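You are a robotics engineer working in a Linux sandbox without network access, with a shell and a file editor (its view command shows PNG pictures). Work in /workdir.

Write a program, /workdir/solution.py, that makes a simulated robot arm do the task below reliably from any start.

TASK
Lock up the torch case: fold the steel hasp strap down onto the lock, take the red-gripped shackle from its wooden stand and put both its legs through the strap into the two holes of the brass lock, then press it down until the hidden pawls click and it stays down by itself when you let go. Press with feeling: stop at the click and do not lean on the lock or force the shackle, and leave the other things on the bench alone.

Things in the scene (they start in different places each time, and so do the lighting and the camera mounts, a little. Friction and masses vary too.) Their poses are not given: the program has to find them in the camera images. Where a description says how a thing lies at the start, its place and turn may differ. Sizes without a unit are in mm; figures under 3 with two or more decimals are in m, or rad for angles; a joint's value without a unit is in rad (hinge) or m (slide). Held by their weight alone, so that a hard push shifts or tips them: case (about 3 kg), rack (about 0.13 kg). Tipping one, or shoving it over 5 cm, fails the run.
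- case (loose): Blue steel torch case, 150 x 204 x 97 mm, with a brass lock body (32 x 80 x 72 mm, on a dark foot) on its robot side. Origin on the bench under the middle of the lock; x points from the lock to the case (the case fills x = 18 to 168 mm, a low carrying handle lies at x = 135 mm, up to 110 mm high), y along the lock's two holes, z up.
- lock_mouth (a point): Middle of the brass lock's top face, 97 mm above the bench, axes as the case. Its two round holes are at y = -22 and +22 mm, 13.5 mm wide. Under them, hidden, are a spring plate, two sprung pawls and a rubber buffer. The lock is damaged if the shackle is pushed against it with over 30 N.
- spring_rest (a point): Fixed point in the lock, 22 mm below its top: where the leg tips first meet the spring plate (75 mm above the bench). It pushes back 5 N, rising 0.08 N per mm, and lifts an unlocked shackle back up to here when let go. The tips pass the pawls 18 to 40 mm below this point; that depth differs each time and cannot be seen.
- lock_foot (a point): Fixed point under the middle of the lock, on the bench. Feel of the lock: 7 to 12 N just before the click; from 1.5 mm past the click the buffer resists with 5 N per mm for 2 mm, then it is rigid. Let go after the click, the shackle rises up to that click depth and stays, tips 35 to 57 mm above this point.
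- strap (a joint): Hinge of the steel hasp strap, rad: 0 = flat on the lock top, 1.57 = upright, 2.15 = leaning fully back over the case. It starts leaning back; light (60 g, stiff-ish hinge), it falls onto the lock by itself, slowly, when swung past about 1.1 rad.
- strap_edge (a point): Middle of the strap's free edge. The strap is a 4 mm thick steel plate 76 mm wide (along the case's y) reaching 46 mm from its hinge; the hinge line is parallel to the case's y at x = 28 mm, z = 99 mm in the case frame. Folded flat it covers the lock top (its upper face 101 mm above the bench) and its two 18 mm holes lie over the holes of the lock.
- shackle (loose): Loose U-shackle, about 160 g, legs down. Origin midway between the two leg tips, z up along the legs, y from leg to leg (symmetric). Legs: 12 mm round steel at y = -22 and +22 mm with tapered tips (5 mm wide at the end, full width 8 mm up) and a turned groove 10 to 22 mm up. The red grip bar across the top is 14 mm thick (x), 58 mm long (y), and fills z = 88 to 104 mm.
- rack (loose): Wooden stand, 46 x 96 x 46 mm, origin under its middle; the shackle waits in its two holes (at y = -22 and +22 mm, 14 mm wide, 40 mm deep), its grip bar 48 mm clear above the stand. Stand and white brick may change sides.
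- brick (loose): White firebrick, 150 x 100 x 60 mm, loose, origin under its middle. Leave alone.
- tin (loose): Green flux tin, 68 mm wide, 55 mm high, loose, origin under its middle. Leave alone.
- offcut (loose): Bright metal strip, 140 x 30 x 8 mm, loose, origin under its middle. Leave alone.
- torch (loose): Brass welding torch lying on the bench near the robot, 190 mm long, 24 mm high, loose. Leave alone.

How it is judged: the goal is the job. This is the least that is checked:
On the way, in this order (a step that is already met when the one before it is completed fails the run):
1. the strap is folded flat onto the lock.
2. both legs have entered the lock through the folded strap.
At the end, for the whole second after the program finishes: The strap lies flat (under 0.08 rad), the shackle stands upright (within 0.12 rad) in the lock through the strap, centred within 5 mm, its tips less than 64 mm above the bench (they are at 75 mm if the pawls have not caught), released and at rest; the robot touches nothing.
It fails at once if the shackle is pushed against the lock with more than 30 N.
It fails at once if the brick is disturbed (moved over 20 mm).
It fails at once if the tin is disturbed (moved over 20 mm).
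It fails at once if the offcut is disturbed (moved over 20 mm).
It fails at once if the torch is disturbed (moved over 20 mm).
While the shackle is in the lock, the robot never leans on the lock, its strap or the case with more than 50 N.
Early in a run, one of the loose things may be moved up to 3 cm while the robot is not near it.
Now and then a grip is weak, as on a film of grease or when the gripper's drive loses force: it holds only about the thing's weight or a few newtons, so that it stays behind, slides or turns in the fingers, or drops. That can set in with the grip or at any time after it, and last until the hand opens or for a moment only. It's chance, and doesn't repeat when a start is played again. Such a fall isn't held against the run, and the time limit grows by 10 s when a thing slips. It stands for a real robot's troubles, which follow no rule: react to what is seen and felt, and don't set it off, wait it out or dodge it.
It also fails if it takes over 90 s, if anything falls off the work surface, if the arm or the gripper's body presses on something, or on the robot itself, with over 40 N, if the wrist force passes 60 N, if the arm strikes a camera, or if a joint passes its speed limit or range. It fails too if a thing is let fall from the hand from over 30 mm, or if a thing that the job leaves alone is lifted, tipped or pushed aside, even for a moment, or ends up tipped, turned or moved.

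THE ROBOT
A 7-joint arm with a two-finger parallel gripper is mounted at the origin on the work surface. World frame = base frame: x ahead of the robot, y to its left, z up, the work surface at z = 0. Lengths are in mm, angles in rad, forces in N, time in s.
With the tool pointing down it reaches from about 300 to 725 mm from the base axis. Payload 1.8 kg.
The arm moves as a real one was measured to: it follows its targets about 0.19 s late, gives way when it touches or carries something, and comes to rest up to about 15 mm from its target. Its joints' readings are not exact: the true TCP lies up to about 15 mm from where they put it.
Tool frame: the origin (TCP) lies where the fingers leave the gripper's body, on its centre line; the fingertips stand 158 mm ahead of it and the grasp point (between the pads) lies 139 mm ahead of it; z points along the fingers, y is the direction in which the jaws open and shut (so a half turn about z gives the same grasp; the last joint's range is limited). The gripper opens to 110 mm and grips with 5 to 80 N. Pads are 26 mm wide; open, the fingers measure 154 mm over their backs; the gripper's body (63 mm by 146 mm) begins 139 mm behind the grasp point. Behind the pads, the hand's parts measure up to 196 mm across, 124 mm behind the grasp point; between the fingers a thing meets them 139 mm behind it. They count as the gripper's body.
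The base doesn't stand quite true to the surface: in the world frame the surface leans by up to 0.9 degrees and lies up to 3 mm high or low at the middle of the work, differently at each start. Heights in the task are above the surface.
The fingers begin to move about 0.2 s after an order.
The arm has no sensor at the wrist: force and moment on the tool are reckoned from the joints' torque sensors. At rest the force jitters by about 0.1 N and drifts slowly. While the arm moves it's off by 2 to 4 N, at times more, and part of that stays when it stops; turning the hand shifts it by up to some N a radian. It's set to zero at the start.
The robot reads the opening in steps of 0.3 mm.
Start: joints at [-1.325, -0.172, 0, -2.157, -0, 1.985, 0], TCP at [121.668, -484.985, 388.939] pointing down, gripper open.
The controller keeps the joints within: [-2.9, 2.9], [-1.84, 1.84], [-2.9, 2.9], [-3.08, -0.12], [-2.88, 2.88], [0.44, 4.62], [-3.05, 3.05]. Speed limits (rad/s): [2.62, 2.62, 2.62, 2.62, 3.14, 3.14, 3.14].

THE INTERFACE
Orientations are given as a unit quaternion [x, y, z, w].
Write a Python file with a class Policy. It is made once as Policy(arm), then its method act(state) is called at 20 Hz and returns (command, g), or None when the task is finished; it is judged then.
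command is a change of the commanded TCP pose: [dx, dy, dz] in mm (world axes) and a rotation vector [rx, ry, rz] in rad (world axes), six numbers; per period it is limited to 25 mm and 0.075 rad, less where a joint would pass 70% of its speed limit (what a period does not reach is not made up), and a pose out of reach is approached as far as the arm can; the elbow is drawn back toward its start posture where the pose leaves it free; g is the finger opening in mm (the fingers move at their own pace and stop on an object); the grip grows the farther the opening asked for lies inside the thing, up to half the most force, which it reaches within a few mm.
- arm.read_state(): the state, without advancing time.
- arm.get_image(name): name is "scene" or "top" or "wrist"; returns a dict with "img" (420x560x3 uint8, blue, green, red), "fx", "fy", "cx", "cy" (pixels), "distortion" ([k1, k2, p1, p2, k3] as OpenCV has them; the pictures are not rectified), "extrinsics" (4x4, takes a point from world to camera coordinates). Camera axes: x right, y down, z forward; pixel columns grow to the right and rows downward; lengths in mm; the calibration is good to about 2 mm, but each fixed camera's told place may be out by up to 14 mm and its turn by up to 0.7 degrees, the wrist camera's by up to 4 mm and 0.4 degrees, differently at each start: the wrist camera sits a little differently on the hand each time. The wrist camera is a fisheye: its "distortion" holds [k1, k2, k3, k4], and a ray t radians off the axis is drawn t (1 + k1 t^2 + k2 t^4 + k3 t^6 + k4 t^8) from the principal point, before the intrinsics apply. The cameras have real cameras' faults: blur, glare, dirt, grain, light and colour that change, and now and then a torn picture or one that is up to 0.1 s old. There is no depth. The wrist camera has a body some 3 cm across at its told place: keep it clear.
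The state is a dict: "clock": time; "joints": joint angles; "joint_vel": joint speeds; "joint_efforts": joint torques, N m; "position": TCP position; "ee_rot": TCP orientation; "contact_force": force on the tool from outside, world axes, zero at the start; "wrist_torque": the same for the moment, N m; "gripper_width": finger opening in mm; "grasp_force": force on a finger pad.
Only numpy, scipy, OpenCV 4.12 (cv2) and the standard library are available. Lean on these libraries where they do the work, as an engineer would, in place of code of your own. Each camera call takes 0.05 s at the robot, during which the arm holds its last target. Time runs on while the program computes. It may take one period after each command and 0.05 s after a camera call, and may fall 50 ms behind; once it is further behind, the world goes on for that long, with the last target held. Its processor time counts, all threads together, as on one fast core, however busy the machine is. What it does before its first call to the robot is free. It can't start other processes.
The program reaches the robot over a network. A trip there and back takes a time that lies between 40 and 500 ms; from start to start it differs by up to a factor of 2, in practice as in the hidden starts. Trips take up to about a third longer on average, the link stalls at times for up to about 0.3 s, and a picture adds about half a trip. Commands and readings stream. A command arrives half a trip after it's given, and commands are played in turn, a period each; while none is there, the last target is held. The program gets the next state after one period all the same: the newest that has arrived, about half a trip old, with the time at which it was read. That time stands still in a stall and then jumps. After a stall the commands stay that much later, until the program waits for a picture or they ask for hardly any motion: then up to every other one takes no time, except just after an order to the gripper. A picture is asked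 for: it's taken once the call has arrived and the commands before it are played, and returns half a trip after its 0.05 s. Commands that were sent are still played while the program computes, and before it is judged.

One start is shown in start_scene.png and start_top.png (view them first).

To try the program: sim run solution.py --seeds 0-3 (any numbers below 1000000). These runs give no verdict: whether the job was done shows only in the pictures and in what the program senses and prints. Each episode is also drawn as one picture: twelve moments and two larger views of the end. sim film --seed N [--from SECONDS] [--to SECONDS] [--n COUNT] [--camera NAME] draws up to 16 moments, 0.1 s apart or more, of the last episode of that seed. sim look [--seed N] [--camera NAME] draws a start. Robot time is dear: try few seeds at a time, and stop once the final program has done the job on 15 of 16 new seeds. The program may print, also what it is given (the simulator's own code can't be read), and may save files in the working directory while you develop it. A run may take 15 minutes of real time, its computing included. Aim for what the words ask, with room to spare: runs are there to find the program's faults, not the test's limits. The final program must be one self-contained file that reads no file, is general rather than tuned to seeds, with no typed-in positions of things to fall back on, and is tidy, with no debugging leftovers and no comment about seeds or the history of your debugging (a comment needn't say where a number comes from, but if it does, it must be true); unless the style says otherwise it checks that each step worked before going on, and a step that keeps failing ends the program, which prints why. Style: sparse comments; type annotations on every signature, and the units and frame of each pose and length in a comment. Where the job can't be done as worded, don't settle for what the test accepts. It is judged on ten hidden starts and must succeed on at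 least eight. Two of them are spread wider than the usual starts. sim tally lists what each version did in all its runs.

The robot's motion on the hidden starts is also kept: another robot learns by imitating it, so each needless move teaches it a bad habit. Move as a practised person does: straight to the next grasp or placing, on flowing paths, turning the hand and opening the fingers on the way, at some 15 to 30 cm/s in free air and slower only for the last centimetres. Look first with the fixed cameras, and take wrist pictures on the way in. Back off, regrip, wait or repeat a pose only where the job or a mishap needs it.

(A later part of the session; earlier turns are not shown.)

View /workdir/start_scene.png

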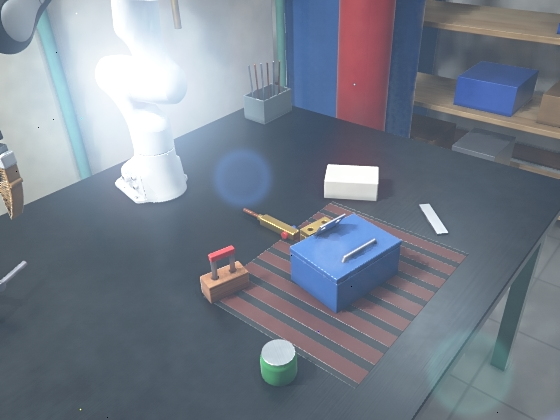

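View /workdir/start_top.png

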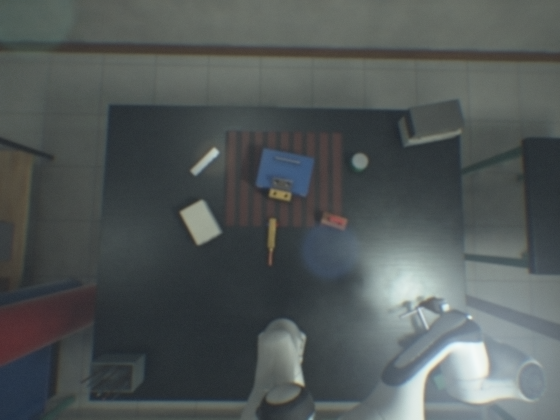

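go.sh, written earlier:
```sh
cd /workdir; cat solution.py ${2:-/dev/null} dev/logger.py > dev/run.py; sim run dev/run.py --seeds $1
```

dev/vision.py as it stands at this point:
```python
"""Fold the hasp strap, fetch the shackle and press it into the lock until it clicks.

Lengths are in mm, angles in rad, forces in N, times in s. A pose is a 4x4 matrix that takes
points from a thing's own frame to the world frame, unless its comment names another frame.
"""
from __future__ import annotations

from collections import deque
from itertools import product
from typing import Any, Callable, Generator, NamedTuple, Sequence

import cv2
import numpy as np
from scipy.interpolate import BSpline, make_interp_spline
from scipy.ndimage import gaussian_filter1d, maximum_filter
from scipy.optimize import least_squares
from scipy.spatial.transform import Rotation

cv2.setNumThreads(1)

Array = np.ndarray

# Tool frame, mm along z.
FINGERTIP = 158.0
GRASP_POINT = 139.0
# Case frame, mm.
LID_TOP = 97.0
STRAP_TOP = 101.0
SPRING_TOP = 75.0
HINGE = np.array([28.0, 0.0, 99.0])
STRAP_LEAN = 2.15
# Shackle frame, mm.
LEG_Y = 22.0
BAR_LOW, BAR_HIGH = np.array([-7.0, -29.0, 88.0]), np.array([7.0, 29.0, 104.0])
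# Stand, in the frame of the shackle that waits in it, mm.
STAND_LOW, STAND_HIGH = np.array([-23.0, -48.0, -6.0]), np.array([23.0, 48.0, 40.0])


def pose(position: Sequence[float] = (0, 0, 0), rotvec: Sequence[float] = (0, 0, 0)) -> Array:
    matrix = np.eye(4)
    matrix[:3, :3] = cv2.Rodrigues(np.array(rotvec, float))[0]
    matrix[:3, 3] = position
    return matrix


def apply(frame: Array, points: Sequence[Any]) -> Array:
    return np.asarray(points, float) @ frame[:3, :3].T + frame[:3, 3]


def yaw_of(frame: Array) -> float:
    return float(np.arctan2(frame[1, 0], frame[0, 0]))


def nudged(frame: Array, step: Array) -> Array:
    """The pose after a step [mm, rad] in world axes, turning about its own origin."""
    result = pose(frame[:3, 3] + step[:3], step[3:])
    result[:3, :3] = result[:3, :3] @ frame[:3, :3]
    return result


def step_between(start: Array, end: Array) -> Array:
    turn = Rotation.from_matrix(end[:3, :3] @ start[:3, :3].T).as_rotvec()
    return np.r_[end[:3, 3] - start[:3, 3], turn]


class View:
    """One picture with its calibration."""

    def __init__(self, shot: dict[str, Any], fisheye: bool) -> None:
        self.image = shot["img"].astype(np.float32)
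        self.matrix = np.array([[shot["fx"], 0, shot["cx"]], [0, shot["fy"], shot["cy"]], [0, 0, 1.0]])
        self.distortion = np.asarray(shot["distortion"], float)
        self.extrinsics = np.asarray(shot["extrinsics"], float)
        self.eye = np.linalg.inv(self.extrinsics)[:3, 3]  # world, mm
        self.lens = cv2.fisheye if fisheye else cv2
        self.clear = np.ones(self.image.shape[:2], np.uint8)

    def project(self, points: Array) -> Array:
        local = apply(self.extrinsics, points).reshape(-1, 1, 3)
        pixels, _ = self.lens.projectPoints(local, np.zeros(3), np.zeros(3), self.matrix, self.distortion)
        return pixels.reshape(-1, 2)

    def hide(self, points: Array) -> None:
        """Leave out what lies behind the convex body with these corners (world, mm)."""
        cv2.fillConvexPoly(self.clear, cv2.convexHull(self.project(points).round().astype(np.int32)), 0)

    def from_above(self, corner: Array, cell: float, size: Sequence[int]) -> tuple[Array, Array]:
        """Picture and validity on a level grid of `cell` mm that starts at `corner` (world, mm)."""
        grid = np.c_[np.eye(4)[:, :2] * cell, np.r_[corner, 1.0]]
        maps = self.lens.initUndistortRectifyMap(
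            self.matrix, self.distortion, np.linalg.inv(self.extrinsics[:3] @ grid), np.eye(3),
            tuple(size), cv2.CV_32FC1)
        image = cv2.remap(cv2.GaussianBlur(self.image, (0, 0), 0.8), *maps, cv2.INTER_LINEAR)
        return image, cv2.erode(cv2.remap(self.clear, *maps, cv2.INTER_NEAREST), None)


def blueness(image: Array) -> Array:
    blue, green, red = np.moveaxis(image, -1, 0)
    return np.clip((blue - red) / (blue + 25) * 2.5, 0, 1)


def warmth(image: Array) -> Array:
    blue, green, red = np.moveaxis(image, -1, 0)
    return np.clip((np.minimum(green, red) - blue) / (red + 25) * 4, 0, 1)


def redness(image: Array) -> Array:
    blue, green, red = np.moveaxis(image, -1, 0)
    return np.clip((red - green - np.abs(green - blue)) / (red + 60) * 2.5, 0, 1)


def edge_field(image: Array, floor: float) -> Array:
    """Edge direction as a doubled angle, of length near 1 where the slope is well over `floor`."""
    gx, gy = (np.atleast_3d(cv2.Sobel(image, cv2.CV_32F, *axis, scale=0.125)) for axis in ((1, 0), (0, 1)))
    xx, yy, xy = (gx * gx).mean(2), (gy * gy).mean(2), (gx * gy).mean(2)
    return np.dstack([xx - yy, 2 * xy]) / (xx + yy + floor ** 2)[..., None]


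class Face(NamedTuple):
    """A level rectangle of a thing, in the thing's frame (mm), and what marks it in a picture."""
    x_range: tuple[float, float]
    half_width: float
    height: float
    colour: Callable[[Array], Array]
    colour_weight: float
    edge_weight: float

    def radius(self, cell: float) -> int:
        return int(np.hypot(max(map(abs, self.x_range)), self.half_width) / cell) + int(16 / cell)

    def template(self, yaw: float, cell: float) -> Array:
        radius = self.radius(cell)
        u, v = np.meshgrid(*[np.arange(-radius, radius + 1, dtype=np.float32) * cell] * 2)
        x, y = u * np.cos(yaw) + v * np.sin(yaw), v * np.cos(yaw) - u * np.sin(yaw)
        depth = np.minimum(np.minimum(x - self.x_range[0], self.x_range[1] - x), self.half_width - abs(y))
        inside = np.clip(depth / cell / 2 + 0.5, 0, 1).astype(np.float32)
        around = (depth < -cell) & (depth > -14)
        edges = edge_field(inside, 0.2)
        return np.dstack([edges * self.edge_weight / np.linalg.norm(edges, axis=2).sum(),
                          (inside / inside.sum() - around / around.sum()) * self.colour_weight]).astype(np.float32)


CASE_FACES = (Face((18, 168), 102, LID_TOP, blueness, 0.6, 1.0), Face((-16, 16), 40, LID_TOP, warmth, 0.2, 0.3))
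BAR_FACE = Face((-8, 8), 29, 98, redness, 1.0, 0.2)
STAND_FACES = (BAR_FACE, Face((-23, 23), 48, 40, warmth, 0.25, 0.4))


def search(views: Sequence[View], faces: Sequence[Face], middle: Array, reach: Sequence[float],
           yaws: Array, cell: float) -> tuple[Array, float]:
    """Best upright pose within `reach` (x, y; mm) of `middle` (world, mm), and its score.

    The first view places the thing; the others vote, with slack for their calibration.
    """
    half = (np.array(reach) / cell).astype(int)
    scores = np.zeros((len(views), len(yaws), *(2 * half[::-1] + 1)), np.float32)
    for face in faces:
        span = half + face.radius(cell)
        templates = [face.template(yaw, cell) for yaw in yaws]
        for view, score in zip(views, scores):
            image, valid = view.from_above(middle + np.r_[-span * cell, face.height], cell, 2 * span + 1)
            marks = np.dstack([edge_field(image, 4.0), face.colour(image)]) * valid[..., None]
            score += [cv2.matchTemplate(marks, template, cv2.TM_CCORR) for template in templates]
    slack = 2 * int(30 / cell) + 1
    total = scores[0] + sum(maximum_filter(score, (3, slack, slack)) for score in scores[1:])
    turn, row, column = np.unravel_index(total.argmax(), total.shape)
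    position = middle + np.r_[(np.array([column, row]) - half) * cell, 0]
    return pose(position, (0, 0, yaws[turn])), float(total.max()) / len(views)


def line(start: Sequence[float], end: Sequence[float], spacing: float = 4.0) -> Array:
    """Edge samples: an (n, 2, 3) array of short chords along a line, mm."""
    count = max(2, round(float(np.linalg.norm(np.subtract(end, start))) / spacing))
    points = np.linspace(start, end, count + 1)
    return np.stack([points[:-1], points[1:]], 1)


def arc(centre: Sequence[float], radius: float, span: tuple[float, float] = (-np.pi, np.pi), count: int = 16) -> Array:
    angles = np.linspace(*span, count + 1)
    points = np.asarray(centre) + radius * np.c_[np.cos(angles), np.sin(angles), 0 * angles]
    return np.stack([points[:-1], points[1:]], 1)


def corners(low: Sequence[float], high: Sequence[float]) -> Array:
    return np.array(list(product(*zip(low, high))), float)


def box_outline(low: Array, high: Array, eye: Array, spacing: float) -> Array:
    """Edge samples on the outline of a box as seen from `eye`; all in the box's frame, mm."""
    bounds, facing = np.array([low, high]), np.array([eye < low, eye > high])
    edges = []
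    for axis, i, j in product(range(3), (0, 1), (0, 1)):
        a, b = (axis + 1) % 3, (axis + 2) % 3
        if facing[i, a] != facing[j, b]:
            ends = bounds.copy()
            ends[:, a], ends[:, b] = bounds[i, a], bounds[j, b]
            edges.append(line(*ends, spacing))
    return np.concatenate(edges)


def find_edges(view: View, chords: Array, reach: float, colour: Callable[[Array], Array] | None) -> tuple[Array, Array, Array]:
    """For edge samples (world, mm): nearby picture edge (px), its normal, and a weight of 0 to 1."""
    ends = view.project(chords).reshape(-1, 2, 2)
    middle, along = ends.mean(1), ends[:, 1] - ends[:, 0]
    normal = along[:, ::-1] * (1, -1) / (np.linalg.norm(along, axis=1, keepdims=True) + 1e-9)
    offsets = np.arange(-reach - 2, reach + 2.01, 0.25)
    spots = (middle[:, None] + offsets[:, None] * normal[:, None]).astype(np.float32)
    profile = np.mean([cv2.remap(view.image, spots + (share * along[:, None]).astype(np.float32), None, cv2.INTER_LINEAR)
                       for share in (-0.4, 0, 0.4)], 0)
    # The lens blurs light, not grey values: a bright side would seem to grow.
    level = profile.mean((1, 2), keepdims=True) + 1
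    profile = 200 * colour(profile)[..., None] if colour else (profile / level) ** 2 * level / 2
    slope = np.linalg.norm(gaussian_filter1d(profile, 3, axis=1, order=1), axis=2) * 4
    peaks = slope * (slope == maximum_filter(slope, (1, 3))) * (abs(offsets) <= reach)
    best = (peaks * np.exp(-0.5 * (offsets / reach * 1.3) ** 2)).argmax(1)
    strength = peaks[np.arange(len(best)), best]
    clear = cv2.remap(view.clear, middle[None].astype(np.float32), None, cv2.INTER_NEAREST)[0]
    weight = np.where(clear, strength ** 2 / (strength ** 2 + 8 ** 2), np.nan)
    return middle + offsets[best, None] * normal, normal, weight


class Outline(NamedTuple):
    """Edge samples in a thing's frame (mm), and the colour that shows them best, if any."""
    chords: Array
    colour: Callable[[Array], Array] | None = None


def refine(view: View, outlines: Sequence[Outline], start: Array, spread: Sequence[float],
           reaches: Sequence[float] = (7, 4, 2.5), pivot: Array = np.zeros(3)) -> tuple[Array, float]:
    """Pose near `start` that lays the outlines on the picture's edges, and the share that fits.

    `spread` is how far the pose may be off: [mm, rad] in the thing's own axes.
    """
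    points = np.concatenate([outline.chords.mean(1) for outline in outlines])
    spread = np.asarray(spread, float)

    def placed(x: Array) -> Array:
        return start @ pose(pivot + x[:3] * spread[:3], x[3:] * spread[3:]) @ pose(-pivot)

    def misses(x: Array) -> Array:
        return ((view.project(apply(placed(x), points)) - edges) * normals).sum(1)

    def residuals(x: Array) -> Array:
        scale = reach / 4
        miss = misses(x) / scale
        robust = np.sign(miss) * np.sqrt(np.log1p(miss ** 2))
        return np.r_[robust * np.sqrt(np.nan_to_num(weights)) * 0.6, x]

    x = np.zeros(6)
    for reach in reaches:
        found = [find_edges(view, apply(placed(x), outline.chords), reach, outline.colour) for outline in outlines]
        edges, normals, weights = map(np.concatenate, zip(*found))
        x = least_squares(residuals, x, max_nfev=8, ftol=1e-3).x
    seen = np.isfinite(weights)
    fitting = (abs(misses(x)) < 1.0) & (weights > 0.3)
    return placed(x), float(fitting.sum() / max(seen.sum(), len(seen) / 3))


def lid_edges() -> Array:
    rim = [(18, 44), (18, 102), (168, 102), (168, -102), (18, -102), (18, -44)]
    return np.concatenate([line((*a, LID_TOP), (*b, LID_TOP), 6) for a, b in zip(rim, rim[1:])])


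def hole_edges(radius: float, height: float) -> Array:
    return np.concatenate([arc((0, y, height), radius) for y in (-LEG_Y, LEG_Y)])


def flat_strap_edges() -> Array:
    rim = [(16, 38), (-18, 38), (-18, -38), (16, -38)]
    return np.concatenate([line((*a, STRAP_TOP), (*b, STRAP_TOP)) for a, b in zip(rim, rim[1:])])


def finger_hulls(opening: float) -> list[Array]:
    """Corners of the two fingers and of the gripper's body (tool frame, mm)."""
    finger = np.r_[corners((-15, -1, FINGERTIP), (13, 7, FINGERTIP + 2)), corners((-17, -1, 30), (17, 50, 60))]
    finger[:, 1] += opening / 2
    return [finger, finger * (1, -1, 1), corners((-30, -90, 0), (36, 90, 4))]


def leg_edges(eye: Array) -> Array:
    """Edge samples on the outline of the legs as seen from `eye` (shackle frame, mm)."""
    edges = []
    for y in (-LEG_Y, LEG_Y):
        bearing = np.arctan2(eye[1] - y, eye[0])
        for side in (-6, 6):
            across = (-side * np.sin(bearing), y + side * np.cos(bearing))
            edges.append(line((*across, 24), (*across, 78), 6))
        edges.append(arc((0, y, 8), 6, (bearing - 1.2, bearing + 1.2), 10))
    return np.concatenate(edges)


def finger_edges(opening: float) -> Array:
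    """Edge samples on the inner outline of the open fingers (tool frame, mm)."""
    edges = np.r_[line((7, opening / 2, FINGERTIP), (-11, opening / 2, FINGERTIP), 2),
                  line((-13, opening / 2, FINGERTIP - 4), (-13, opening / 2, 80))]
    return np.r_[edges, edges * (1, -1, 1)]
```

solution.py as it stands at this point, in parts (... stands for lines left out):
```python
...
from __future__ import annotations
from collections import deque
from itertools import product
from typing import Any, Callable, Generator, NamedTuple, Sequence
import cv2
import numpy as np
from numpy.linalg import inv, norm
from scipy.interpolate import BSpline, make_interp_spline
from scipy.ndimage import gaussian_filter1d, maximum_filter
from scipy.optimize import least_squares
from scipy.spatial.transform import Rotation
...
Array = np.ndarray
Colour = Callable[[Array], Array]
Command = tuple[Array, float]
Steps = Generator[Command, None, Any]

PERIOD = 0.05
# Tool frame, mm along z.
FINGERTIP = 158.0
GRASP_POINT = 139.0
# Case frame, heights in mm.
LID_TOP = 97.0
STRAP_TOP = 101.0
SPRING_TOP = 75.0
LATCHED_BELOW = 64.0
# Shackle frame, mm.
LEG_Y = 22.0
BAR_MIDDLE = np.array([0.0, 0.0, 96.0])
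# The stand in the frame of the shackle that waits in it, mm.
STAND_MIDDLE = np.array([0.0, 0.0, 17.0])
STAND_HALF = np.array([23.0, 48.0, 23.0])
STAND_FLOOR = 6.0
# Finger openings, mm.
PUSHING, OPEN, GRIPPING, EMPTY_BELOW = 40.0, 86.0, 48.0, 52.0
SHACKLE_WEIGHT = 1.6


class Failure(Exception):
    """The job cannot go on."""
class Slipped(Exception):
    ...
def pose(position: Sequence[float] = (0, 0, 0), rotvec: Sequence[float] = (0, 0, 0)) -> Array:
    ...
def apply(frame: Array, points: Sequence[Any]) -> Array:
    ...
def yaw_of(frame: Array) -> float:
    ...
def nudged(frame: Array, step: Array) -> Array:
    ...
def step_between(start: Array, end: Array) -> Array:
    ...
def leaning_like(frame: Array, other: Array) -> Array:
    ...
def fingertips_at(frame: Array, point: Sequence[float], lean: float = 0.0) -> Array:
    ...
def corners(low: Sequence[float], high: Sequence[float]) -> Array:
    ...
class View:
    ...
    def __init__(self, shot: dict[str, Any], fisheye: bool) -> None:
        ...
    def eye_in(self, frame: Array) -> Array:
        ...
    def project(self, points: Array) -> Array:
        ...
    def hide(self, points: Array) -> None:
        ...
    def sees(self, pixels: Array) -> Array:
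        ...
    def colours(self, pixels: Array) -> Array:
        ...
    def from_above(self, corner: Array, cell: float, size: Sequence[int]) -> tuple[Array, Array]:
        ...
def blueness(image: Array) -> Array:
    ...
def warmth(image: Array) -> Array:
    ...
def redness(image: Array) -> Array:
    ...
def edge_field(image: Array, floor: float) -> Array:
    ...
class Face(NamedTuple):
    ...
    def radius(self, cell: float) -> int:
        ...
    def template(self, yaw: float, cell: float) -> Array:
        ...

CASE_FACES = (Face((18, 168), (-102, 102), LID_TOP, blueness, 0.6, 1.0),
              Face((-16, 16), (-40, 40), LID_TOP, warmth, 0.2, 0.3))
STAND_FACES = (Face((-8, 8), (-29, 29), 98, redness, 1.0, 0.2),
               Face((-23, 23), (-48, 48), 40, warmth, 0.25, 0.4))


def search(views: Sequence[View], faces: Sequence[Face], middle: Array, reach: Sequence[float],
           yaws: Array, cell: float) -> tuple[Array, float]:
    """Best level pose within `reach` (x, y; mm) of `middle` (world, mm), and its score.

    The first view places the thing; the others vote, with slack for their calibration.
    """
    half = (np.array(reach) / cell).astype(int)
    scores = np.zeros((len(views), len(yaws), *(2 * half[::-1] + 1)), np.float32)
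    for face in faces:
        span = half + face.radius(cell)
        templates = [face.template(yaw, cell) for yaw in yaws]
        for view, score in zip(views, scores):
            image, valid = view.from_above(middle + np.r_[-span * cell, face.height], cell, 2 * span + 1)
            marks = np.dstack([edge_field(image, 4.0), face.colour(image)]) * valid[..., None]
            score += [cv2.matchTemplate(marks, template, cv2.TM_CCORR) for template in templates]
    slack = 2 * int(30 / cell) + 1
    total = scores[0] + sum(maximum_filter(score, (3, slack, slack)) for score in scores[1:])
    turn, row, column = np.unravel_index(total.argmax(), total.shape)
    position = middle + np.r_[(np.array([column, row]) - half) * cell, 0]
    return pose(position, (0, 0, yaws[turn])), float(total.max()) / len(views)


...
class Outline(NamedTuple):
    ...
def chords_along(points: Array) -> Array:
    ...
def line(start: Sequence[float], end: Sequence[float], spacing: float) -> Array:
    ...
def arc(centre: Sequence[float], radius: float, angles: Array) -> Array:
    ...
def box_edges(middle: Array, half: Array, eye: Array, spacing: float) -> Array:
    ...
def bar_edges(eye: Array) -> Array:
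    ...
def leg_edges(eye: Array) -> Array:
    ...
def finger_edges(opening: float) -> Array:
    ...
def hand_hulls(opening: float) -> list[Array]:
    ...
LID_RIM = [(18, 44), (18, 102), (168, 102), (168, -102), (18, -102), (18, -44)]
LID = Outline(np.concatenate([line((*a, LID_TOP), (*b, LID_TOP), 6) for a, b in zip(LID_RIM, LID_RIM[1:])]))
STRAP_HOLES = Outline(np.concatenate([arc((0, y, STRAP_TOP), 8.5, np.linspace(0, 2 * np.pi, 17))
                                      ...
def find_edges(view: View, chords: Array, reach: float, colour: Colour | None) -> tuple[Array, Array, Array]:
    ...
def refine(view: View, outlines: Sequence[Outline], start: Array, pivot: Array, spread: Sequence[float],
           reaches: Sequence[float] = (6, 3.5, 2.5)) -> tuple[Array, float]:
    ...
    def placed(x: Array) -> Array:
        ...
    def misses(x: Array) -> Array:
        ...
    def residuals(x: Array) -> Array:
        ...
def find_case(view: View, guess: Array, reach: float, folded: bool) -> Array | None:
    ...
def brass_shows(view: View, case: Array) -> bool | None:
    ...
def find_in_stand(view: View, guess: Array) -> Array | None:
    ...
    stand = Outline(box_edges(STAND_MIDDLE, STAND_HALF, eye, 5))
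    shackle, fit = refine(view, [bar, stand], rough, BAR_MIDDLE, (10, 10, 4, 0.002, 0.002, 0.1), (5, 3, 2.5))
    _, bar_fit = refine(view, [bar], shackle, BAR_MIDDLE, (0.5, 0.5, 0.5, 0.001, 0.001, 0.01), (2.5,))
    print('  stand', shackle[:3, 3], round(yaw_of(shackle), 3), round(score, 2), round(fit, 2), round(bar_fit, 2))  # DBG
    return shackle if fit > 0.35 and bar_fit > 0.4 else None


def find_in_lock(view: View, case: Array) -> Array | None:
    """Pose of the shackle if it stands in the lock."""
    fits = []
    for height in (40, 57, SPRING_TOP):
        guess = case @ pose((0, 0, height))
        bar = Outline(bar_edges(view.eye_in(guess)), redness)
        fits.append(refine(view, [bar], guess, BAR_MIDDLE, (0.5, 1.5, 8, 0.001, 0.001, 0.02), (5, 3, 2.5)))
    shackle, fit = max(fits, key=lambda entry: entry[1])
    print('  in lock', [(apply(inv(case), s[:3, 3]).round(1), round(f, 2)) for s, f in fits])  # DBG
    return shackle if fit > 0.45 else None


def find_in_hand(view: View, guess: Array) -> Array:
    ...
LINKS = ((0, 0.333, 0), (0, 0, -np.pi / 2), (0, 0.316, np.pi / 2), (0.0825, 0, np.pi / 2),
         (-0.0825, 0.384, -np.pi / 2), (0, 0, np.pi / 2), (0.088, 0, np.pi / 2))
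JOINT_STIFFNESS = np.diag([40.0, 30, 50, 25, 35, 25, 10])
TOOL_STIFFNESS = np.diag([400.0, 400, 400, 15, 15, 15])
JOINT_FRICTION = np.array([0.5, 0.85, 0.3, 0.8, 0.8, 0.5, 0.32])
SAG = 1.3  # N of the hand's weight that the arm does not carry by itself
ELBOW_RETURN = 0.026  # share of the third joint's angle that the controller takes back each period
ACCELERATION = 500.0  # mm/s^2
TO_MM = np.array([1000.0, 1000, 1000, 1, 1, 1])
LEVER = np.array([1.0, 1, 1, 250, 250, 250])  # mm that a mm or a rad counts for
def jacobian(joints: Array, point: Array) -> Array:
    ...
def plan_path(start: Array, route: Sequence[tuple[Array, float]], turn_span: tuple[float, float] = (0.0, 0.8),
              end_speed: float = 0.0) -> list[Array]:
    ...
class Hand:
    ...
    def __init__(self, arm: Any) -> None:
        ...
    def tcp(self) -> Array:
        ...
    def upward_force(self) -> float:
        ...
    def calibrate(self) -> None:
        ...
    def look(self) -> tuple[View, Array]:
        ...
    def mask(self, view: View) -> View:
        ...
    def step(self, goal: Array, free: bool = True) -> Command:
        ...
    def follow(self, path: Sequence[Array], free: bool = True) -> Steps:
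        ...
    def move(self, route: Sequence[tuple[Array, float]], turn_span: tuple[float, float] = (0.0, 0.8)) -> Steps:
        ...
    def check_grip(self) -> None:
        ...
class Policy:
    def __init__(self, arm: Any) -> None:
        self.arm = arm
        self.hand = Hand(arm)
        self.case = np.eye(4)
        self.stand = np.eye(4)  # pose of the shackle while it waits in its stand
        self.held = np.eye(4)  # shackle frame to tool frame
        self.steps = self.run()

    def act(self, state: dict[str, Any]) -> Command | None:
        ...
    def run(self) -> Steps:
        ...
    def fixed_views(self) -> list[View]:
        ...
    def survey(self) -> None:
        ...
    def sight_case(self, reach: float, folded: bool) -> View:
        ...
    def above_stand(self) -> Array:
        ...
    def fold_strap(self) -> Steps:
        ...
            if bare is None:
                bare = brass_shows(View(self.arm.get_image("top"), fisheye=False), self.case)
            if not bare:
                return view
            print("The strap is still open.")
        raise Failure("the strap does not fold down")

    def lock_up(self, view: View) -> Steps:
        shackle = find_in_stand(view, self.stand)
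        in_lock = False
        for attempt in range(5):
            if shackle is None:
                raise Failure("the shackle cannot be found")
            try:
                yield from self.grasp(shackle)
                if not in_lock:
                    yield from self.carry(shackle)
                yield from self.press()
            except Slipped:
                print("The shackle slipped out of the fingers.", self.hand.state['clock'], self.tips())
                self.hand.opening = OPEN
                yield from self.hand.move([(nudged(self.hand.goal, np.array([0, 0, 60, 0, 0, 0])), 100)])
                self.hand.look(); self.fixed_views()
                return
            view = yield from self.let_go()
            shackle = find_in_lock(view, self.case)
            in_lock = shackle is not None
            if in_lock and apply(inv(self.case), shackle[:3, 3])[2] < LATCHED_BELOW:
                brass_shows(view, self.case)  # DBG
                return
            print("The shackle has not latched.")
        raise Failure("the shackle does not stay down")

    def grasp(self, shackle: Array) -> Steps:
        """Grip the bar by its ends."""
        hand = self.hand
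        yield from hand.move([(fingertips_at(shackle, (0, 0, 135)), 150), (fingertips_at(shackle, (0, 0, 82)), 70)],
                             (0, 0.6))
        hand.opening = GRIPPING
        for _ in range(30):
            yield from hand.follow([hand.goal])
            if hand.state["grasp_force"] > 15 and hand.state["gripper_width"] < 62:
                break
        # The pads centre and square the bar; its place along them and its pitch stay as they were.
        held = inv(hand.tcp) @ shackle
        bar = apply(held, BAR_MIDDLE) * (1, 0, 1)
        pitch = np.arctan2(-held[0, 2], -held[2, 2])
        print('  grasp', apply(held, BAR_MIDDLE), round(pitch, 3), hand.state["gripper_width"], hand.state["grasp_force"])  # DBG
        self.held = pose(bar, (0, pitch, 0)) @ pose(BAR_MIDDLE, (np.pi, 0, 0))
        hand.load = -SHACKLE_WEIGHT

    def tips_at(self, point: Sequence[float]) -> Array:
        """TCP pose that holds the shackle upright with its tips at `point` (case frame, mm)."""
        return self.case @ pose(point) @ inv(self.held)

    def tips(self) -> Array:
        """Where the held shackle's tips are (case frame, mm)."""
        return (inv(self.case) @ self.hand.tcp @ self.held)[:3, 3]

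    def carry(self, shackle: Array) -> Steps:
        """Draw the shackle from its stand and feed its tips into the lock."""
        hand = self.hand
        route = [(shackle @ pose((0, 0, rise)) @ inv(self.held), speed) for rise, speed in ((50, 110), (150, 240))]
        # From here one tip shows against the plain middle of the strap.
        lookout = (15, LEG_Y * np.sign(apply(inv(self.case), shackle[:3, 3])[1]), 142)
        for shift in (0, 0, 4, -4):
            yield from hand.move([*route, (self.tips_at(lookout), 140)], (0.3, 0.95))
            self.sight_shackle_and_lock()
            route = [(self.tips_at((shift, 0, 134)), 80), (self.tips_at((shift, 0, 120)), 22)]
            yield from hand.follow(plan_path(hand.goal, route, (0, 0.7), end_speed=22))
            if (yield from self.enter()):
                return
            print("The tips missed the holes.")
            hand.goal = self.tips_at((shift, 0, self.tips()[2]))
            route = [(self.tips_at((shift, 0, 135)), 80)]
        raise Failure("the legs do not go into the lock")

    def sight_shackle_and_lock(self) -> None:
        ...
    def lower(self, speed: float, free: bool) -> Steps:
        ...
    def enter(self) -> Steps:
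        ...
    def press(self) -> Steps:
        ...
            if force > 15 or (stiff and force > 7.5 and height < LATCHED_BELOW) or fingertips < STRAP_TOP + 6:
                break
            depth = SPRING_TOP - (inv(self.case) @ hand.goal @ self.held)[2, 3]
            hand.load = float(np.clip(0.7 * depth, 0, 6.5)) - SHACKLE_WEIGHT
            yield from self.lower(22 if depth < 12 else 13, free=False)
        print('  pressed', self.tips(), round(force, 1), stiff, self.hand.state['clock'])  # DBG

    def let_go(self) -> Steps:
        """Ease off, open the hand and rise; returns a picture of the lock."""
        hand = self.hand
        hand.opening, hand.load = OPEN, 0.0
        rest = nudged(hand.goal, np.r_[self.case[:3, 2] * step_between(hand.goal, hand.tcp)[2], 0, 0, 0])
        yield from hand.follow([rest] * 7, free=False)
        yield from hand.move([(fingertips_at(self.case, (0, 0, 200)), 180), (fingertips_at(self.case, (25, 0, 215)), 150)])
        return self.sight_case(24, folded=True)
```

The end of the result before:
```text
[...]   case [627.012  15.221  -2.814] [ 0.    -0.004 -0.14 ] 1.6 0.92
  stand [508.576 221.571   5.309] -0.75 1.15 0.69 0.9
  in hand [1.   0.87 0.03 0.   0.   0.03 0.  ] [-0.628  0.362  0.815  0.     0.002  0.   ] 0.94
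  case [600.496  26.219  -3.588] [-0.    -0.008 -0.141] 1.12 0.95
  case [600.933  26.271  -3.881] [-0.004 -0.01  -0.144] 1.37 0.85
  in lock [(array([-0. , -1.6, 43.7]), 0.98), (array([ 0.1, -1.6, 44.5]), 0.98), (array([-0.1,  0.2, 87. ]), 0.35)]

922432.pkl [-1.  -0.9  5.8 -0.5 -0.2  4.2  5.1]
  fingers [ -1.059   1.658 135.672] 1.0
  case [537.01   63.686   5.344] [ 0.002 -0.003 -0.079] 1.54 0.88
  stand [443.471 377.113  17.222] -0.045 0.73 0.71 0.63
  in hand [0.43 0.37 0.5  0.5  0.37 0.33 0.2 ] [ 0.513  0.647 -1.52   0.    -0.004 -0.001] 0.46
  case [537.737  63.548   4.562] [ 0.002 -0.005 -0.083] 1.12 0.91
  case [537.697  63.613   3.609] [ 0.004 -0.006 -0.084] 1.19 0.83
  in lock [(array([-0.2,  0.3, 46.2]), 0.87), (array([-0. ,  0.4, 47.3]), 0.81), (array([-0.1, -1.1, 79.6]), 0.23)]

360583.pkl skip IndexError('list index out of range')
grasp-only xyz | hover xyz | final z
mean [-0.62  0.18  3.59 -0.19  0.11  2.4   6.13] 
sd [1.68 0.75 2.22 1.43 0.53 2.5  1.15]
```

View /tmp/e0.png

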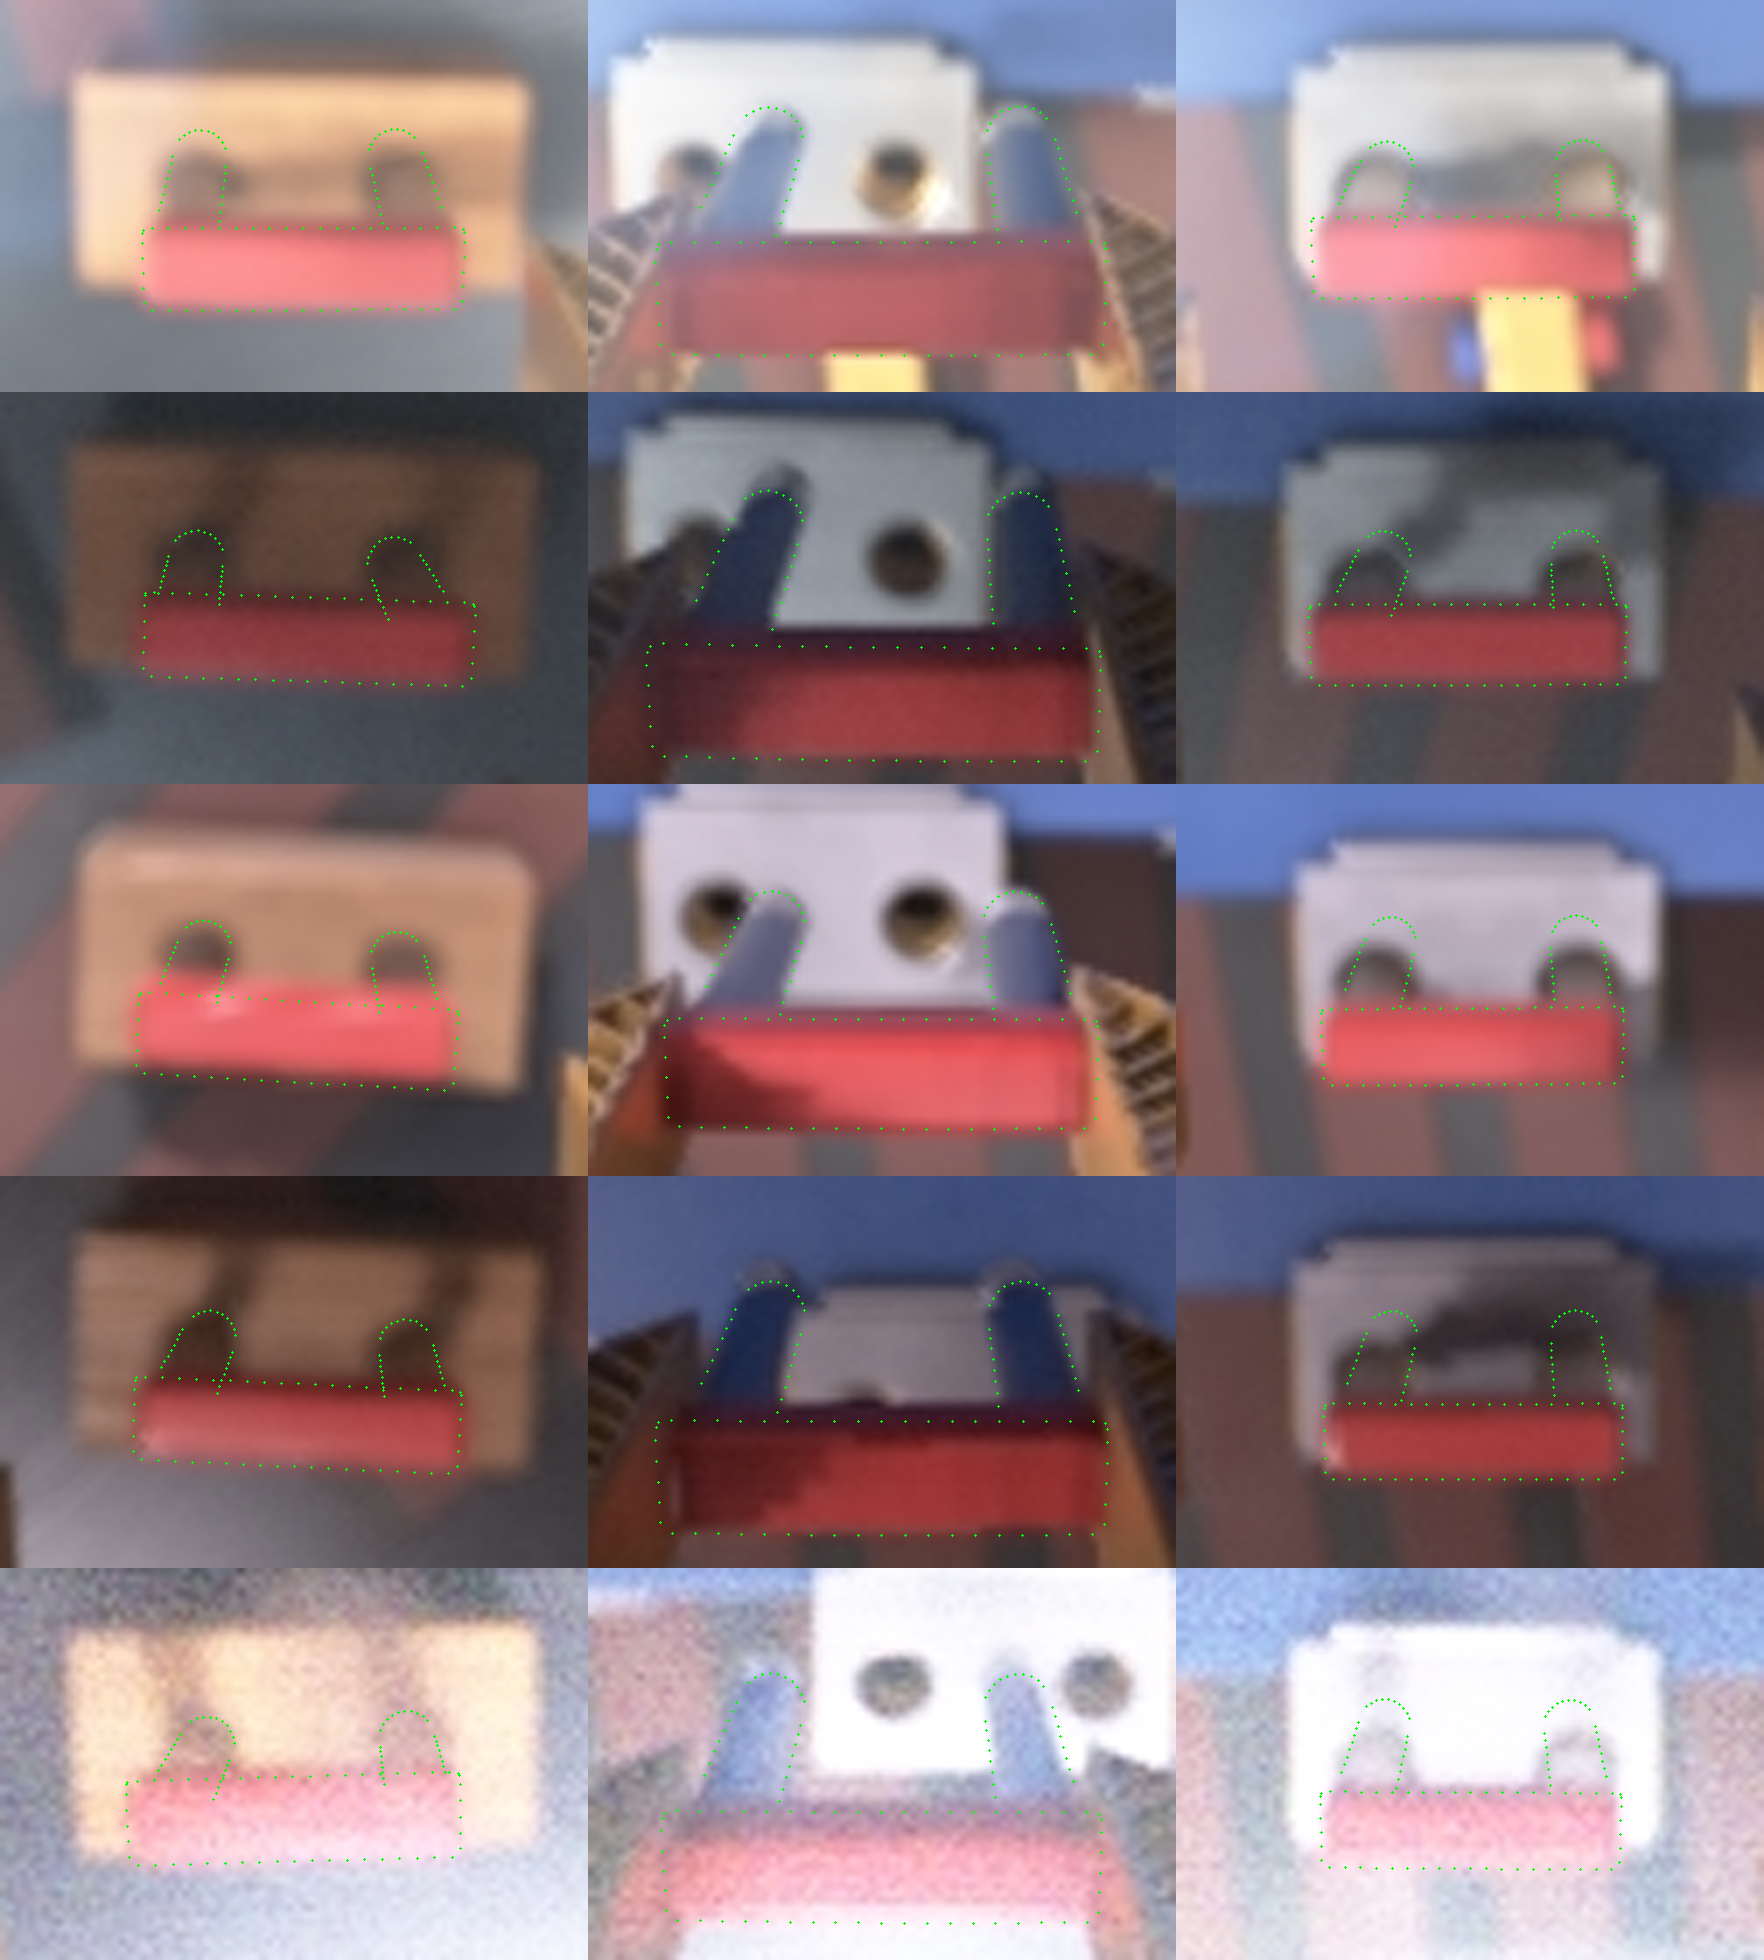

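```bash
cd /workdir; python3 - <<'E'
s=open('solution.py').read()
def rep(a,b,new):
    global s
    i=s.index(a);j=s.index(b,i) if b else len(s);s=s[:i]+new+s[j:]
s=s.replace("LATCHED_BELOW = 64.0","LATCHED_BELOW = 68.0  # between the highest click and the spring's top\nSTRAP_FRONT = -18.0  # x of the folded strap's free edge")
s=s.replace("# Case frame, heights in mm.","# Case frame, mm.")
s=s.replace("# Finger openings","""# A fallen shackle's frame lies under the middle of its bar, x toward its tips; this is the shackle's pose in it.
LYING = np.array([[0, 0, -1, 96], [0, 1, 0, 0], [1, 0, 0, 7], [0, 0, 0, 1.0]])
# Finger openings""")
s=s.replace("""

def search(""","""FALLEN_FACES = (Face((-8, 8), (-29, 29), 14, redness, 1.0, 0.2),
                *(Face((10, 90), (y - 6, y + 6), 7, redness, -0.05, 0.25) for y in (-LEG_Y, LEG_Y)))


def search(""")
rep("def find_in_lock","# Motion",'''def bar_rise(view: View, shackle: Array, rises: Array) -> tuple[float, float]:
    """The shift along the legs (mm) at which the bar shows reddest against its surroundings, and how clearly."""
    spots = np.array(list(product(rises + 103, (-13, -4, 0, 4, 13), range(-20, 21, 4))))[:, [1, 2, 0]]
    red = redness(view.colours(view.project(apply(shackle, spots))[None])).reshape(len(rises), 5, -1).mean(2)
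    contrast = gaussian_filter1d(red @ (-1 / 2, 1 / 3, 1 / 3, 1 / 3, -1 / 2), 2)
    return float(rises[contrast.argmax()]), float(contrast.max())


def find_in_lock(view: View, case: Array) -> Array | None:
    """Pose of the shackle if it stands in the lock."""
    height, contrast = bar_rise(view, case, np.arange(25.0, 100))
    guess = case @ pose((0, 0, height))
    shackle, fit = refine(view, [Outline(bar_edges(view.eye_in(guess)), redness)], guess, BAR_MIDDLE,
                          (0.5, 1.5, 4, 0.001, 0.001, 0.02), (4, 2.5))
    print('  in lock', height, round(contrast, 2), apply(inv(case), shackle[:3, 3]), round(fit, 2))  # DBG
    return shackle if contrast > 0.08 and fit > 0.4 else None


def find_in_hand(view: View, guess: Array) -> Array:
    """Pose of the gripped shackle, which may have slid or turned a little from `guess`."""
    rise, contrast = bar_rise(view, guess, np.arange(-30.0, 12))
    start = guess @ pose((0, 0, rise if rise < -7 else 0))
    eye = view.eye_in(start)
    bar = bar_edges(eye)
    # The pads take on the red of the bar's ends, and the legs mirror the blue case.
    outlines = [Outline(bar[abs(bar[..., 1]).max(1) < 24], redness), Outline(leg_edges(eye), blueness)]
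    shackle, fit = refine(view, outlines, start, BAR_MIDDLE, (2, 0.7, 2, 0.002, 0.015, 0.01), (6, 3, 2))
    print('  in hand', rise, round(contrast, 2), step_between(np.eye(4), inv(guess) @ shackle), round(fit, 2))  # DBG
    return shackle


def find_fallen(view: View, case: Array, middle: Array, reach: float, yaws: Array) -> Array | None:
    """Frame (see LYING) of the shackle if it lies on the bench or the case within `reach` mm of `middle`."""
    found = []
    for level in (0, LID_TOP):
        place, score = search([view], FALLEN_FACES, np.r_[middle[:2], case[2, 3] + level], (reach, reach), yaws, 3.5)
        x, y, _ = apply(inv(case), place[:3, 3])
        print('  fallen', level, place[:3, 3], round(yaw_of(place), 2), round(score, 2))  # DBG
        if (level > 0) == (STRAP_FRONT < x < 168 and abs(y) < (102 if x > 18 else 40)) and score > 0.35:
            found.append((score, place))
    if not found:
        return None
    legs = [line((12, y, 6), (72, y, 6), 5) for y in (-LEG_Y - 6, -LEG_Y + 6, LEG_Y - 6, LEG_Y + 6)]
    place = max(found, key=lambda entry: entry[0])[1]
    bar = box_edges(np.array([0, 0, 12.0]), np.array([8, 28.5, 2.0]), view.eye_in(place), 3)
    place, fit = refine(view, [Outline(bar, redness), Outline(np.concatenate(legs))], place, np.zeros(3),
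                        (8, 8, 3, 0.002, 0.002, 0.15), (5, 3, 2.5))
    print('  fallen fit', place[:3, 3], round(yaw_of(place), 2), round(fit, 2))  # DBG
    return place


''')
rep("    def lock_up","    def tips_at",'''    def lock_up(self, view: View) -> Steps:
        """Take the shackle from wherever it is and press it home; `view` shows the stand."""
        shackle = find_in_stand(view, self.stand)
        if shackle is None:
            shackle = yield from self.look_in_stand()
        if shackle is None:
            raise Failure("the shackle is not in its stand")
        self.stand = shackle
        take = self.take_from_stand()
        for _ in range(4):
            try:
                yield from take
                yield from self.press()
            except Slipped:
                print("The shackle slipped out of the fingers.")
            shackle = yield from self.let_go()
            if shackle is None:
                take = self.retrieve()
            elif apply(inv(self.case), shackle[:3, 3])[2] < LATCHED_BELOW:
                return
            else:
                print("The shackle has not latched.")
                take = self.take_in_lock()
        raise Failure("the shackle does not stay down in the lock")

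    def look_in_stand(self) -> Steps:
        yield from self.hand.move([(self.above_stand(), 200)])
        return find_in_stand(self.hand.mask(self.hand.look()[0]), self.stand)

    def take_from_stand(self) -> Steps:
        yield from self.grasp_upright(self.stand)
        yield from self.insert([(self.stand @ pose((0, 0, rise)) @ inv(self.held), speed)
                                for rise, speed in ((50, 110), (150, 240))])

    def take_in_lock(self) -> Steps:
        yield from self.grasp_upright(self.case @ pose((0, 0, SPRING_TOP)))

    def grasp_upright(self, shackle: Array) -> Steps:
        route = [(fingertips_at(shackle, (0, 0, 135)), 150), (fingertips_at(shackle, (0, 0, 83)), 70)]
        yield from self.hand.move(route, (0, 0.6))
        yield from self.grip(shackle)

    def grip(self, shackle: Array) -> Steps:
        """Close the fingers on the ends of the bar."""
        hand = self.hand
        hand.opening = GRIPPING
        for _ in range(30):
            yield from hand.follow([hand.goal])
            if hand.state["grasp_force"] > 15 and hand.state["gripper_width"] < 62:
                break
        if hand.state["gripper_width"] >= 62:
            raise Slipped
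        # The pads centre and square the bar; its place along them and its pitch stay as they were.
        held = inv(hand.tcp) @ shackle
        print('  grasp', apply(held, BAR_MIDDLE), hand.state["gripper_width"], hand.state["grasp_force"])  # DBG
        self.hold_at(apply(held, BAR_MIDDLE) * (1, 0, 1), -held[:3, 2])
        hand.load = -SHACKLE_WEIGHT

    def hold_at(self, bar: Array, legs: Array) -> None:
        """Note the middle of the held bar (mm) and the way the legs point, both in the tool frame."""
        self.held = pose(bar, (0, np.arctan2(legs[0], legs[2]), 0)) @ pose(BAR_MIDDLE, (np.pi, 0, 0))

''')
rep("    def carry","        for shift in",'''    def insert(self, route: list[tuple[Array, float]]) -> Steps:
        """Carry the shackle along `route` and on to the lock, and feed its tips into the holes."""
        hand = self.hand
        # From here one leg shows against the plain middle of the strap.
        lookout = (15, np.copysign(LEG_Y, self.tips()[1]), 142)
''')
rep("    def let_go",None,'''    def let_go(self) -> Steps:
        """Ease off and open the hand; over the lock, rise and return the shackle's pose if it stands there."""
        hand = self.hand
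        self.released = hand.tcp
        hand.opening, hand.load = OPEN, 0.0
        if norm(self.tips()[:2]) > 12:
            return None
        rest = nudged(hand.goal, np.r_[self.case[:3, 2] * step_between(hand.goal, hand.tcp)[2], 0, 0, 0])
        yield from hand.follow([rest] * 7, free=False)
        clear = max(215.0, apply(inv(self.case) @ rest, (0, 0, FINGERTIP))[2] + 20)
        yield from hand.move([(fingertips_at(self.case, (0, 0, clear - 15)), 180),
                              (fingertips_at(self.case, (25, 0, clear)), 150)])
        for _ in range(2):
            view = self.sight_case(24, folded=True)
            shackle = find_in_lock(view, self.case)
            if shackle is not None:
                return shackle
        return None

    def retrieve(self) -> Steps:
        """Find the shackle after it has left the hand, and bring it into the lock."""
        hand = self.hand
        below = apply(self.released, (0, 0, FINGERTIP))
        if norm(below[:2] - self.stand[:2, 3]) < 25:
            if apply(inv(self.stand) @ hand.goal, (0, 0, FINGERTIP))[2] < 125:
                yield from hand.move([(nudged(hand.goal, np.array([0, 0, 60.0, 0, 0, 0])), 120)])
            shackle = yield from self.look_in_stand()
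            if shackle is not None:
                self.stand = shackle
                yield from self.take_from_stand()
                return
        facing_out = pose((*below[:2], self.case[2, 3]), (0, 0, np.arctan2(below[1], below[0])))
        for back in (60, 170):
            yield from hand.move([(fingertips_at(facing_out, (-min(back, norm(below[:2]) - 330), 0, 260)), 200)])
            place = find_fallen(hand.mask(hand.look()[0]), self.case, below, 220, np.linspace(-np.pi, np.pi, 40))
            if place is not None:
                yield from self.pick_up(place)
                yield from self.swing_upright()
                return
        raise Failure("the fallen shackle cannot be found")

    def pick_up(self, place: Array) -> Steps:
        """Lift the lying shackle by its bar, with its legs toward the wrist camera."""
        hand = self.hand
        bearing = np.arctan2(place[1, 3], place[0, 3])
        turn = np.clip((yaw_of(place) - bearing + np.pi) % (2 * np.pi) - np.pi, -2.97, 2.97)  # the wrist's range
        heading = pose(rotvec=(0, 0, bearing + turn))
        above = fingertips_at(pose((*place[:2, 3], self.case[2, 3])) @ heading, (0, 0, 170))
        yield from hand.move([(above, 250)], (0, 1))
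        place = find_fallen(hand.mask(hand.look()[0]), self.case, place[:3, 3], 45,
                            yaw_of(place) + np.linspace(-0.3, 0.3, 7))
        if place is None:
            raise Failure("the fallen shackle does not show from close by")
        spot = place if abs(turn) < 2.85 else pose(place[:3, 3]) @ heading
        yield from hand.follow(plan_path(hand.goal, [(fingertips_at(spot, (0, 0, 65)), 150),
                                                     (fingertips_at(spot, (0, 0, 25)), 18)], end_speed=18))
        unloaded = deque([hand.upward_force], maxlen=6)
        for _ in range(70):
            height = apply(inv(spot) @ hand.tcp, (0, 0, FINGERTIP))[2]
            if height > 22:
                unloaded.append(hand.upward_force)
            if hand.upward_force - np.median(unloaded) > 3.5:
                break
            yield from self.lower(18, free=height > 12)
        print('  touch', height)  # DBG
        if height > 14:
            raise Failure("the fingers cannot get down to the fallen shackle")
        hand.opening = 70.0
        yield from hand.follow([fingertips_at(spot, (0, 0, height + 1))] * 6, free=False)
        yield from self.grip(place @ pose((0, 0, height)) @ LYING)
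        lifted = pose((*place[:2, 3], self.case[2, 3]), (0, 0, bearing + 0.7 * turn))
        yield from hand.follow(plan_path(hand.goal, [(fingertips_at(lifted, (0, 0, 215)), 180)], (0.6, 1)))

    def swing_upright(self) -> Steps:
        """Turn the shackle between the pads by pushing its legs against the front of the lock; then insert it."""
        hand = self.hand
        yield from hand.move([(fingertips_at(self.case, (-110, 0, 215)), 250)], (0, 1))
        self.sight_case(48, folded=True)
        bar = apply(self.held, BAR_MIDDLE)

        def bar_at(x: float, z: float, lean: float = 0.0) -> Array:
            """TCP pose with the bar at x, z (case frame, mm)."""
            return fingertips_at(self.case, (x, 0, z), lean) @ pose((0, 0, FINGERTIP) - bar)

        yield from hand.move([(bar_at(-125, 170), 150), (bar_at(-112, 133, -0.6), 100)], (0, 0.7))
        axis = STRAP_FRONT - 6  # x of legs that stand upright against the strap's edge
        path = plan_path(hand.goal, [(bar_at(-70, 168), 45), (bar_at(axis - 4, 169), 25)], (0.1, 0.9), end_speed=10)
        yield from hand.follow(path, free=False)
        for x in np.arange(axis - 4, axis + 25, 0.5):
            if apply(inv(self.case) @ hand.tcp, bar)[0] > axis - 4:
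                break
            yield from hand.follow([bar_at(x, 169)], free=False)
        yield from hand.follow([hand.goal] * 14, free=False)
        self.hold_at(bar, apply(inv(hand.tcp) @ self.case, (axis, 0, STRAP_TOP - 2)) - bar)
        print('  swung', apply(inv(self.case) @ hand.tcp, bar), x, self.held[0, 2], hand.state['contact_force'])  # DBG
        yield from self.insert([(bar_at(axis - 25, 180), 100), (bar_at(axis - 25, 250), 150)])
''')
s=s.replace("        self.steps = self.run()","        self.released = np.eye(4)  # TCP pose at which the shackle last left the hand\n        self.tare = 0.0  # upward force reading while the held shackle descends freely\n        self.steps = self.run()")
open('solution.py','w').write(s)
E
python3 dev/ev.py "V=1" | grep -v "case\|fingers"
cat > dev/drop.py <<'E'


def HOOK(s,st,r):
    p=s.p
    if p.hand.opening==GRIPPING and not hasattr(s,'n') and p.held[2,3]>100 and DROP(p.tips()): s.n=0
    if hasattr(s,'n'):
        s.n+=1
        if s.n<4: return r[0],60.0
    return r
E
(cat dev/drop.py; echo "DROP=lambda t: t[2]>120 and abs(t[1])<290") > dev/h1.py; bash dev/go.sh 4 dev/h1.py
```

```text
965890.pkl [ 1.9  0.5  6.8 -2.3 -0.3  5.1  7.8]
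  stand [ 419.526 -274.52     5.988] -0.249 1.18 0.54 0.88
  in hand 0.0 0.65 [-4.306 -0.767 -1.646 -0.     0.04   0.004] 0.67
  in lock 54.0 0.73 [-0.224 -0.97  54.852] 0.79

636206.pkl [-2.6  1.   1.7 -3.1  0.7  2.2  5.7]
  stand [ 464.128 -316.6      5.575] -0.434 1.06 0.75 0.9
  in hand 4.0 0.83 [-0.497 -0.271  0.464 -0.    -0.009 -0.004] 0.76
  in lock 48.0 0.89 [-0.179 -0.89  47.836] 0.92

215601.pkl [-1.9  0.8  1.6 -4.6  0.  -6.9  5.3]
  stand [ 583.263 -208.798    5.801] 0.64 1.24 0.75 0.65
  in hand -10.0 0.84 [-2.733 -0.828 -8.504 -0.001  0.019 -0.003] 0.51
  in lock 44.0 0.78 [ 0.005 -0.724 46.564] 0.87

233570.pkl [ 0.6 -0.5  1.9 -1.4 -0.1  1.8  5.3]
  stand [508.576 221.571   5.309] -0.75 1.15 0.69 0.9
  in hand 0.0 0.81 [-2.004  0.481 -0.062  0.     0.012  0.002] 0.74
  in lock 42.0 0.76 [-0.059 -1.637 43.528] 0.96

922432.pkl [-1.  -0.9  5.8  0.1 -0.1  6.1  4.9]
  stand [443.471 377.113  17.222] -0.045 0.73 0.71 0.63
  in hand -3.0 0.38 [ 1.044  0.792  0.299  0.001 -0.025  0.001] 0.66
  in lock 43.0 0.31 [-0.303  0.278 46.005] 0.83

360583.pkl skip IndexError('list index out of range')
grasp-only xyz | hover xyz | final z
mean [-0.61  0.18  3.55 -2.29  0.07  1.64  5.81] 
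sd [1.67 0.75 2.25 1.57 0.34 4.59 1.05]
seed 4: ran (45.79 s, 0.92 s of it while the program computed)
  peaks (forces smoothed over 0.04 s; joint_speed as a share of its limit): {'wrist_N': 9.69, 'joint_speed': 0.24}
  printed:
      fingers [ -0.173   0.505 141.304] 1.0
      survey [538.   6.   0.] -0.3 1.31 [ 520. -370.    6.] -0.24 0.98
      case [572.345 -15.748  -0.358] [-0.001 -0.005 -0.253] 1.62 0.93
      brass 1.17 1.0 [144.285 135.203 142.672] [117. 117. 118.] 0.0 0.0
      stand [ 530.46  -381.794    6.684] -0.22 1.08 0.57 0.54
      grasp [ -0.393  -0.166 143.042] 55.76 21.37237237418958
    The shackle slipped out of the fingers.
      fallen 0 [ 493.518 -204.581   -0.358] -0.08 0.72
      fallen 97.0 [ 507.518 -204.581   96.642] -0.08 0.63
      fallen fit [ 496.788 -203.955   -1.173] -0.11 0.54
      fallen 0 [ 493.288 -207.455   -0.358] -0.01 0.86
      fallen 97.0 [ 510.788 -207.455   96.642] -0.01 0.71
      fallen fit [ 496.084 -207.924   -1.327] 0.04 0.51
      touch 8.66808761794104
      grasp [ -0.618  -0.105 151.654] 55.216 39.95994646567851
      case [573.723 -15.678   0.867] [-0.007 -0.009 -0.257] 1.24 0.93
      swung [-22.4     2.126 169.718] -21.5 0.024240044909609546 [ 0.882 -0.415 -2.397]
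      in hand -3.0 0.84 [ 0.811  0.001  0.216 -0.     0.    -0.001] 0.34
      case [573.027 -16.493  -0.254] [-0.01  -0.012 -0.259] 1.05 0.85
      entered [-0.861  0.95  87.589] 37.85
      pressed [-3.522  1.034 19.298] 7.6 True 42.3083
      case [572.655 -16.877  -1.09 ] [-0.012 -0.012 -0.259] 1.27 0.76
      in lock 25.0 0.51 [ 0.381 -0.011 16.991] 0.94
    The case is locked.
    log 1799218557821891409
seed 4 drawn, picture: /workdir/pics/film_11_4.png
1 run
```

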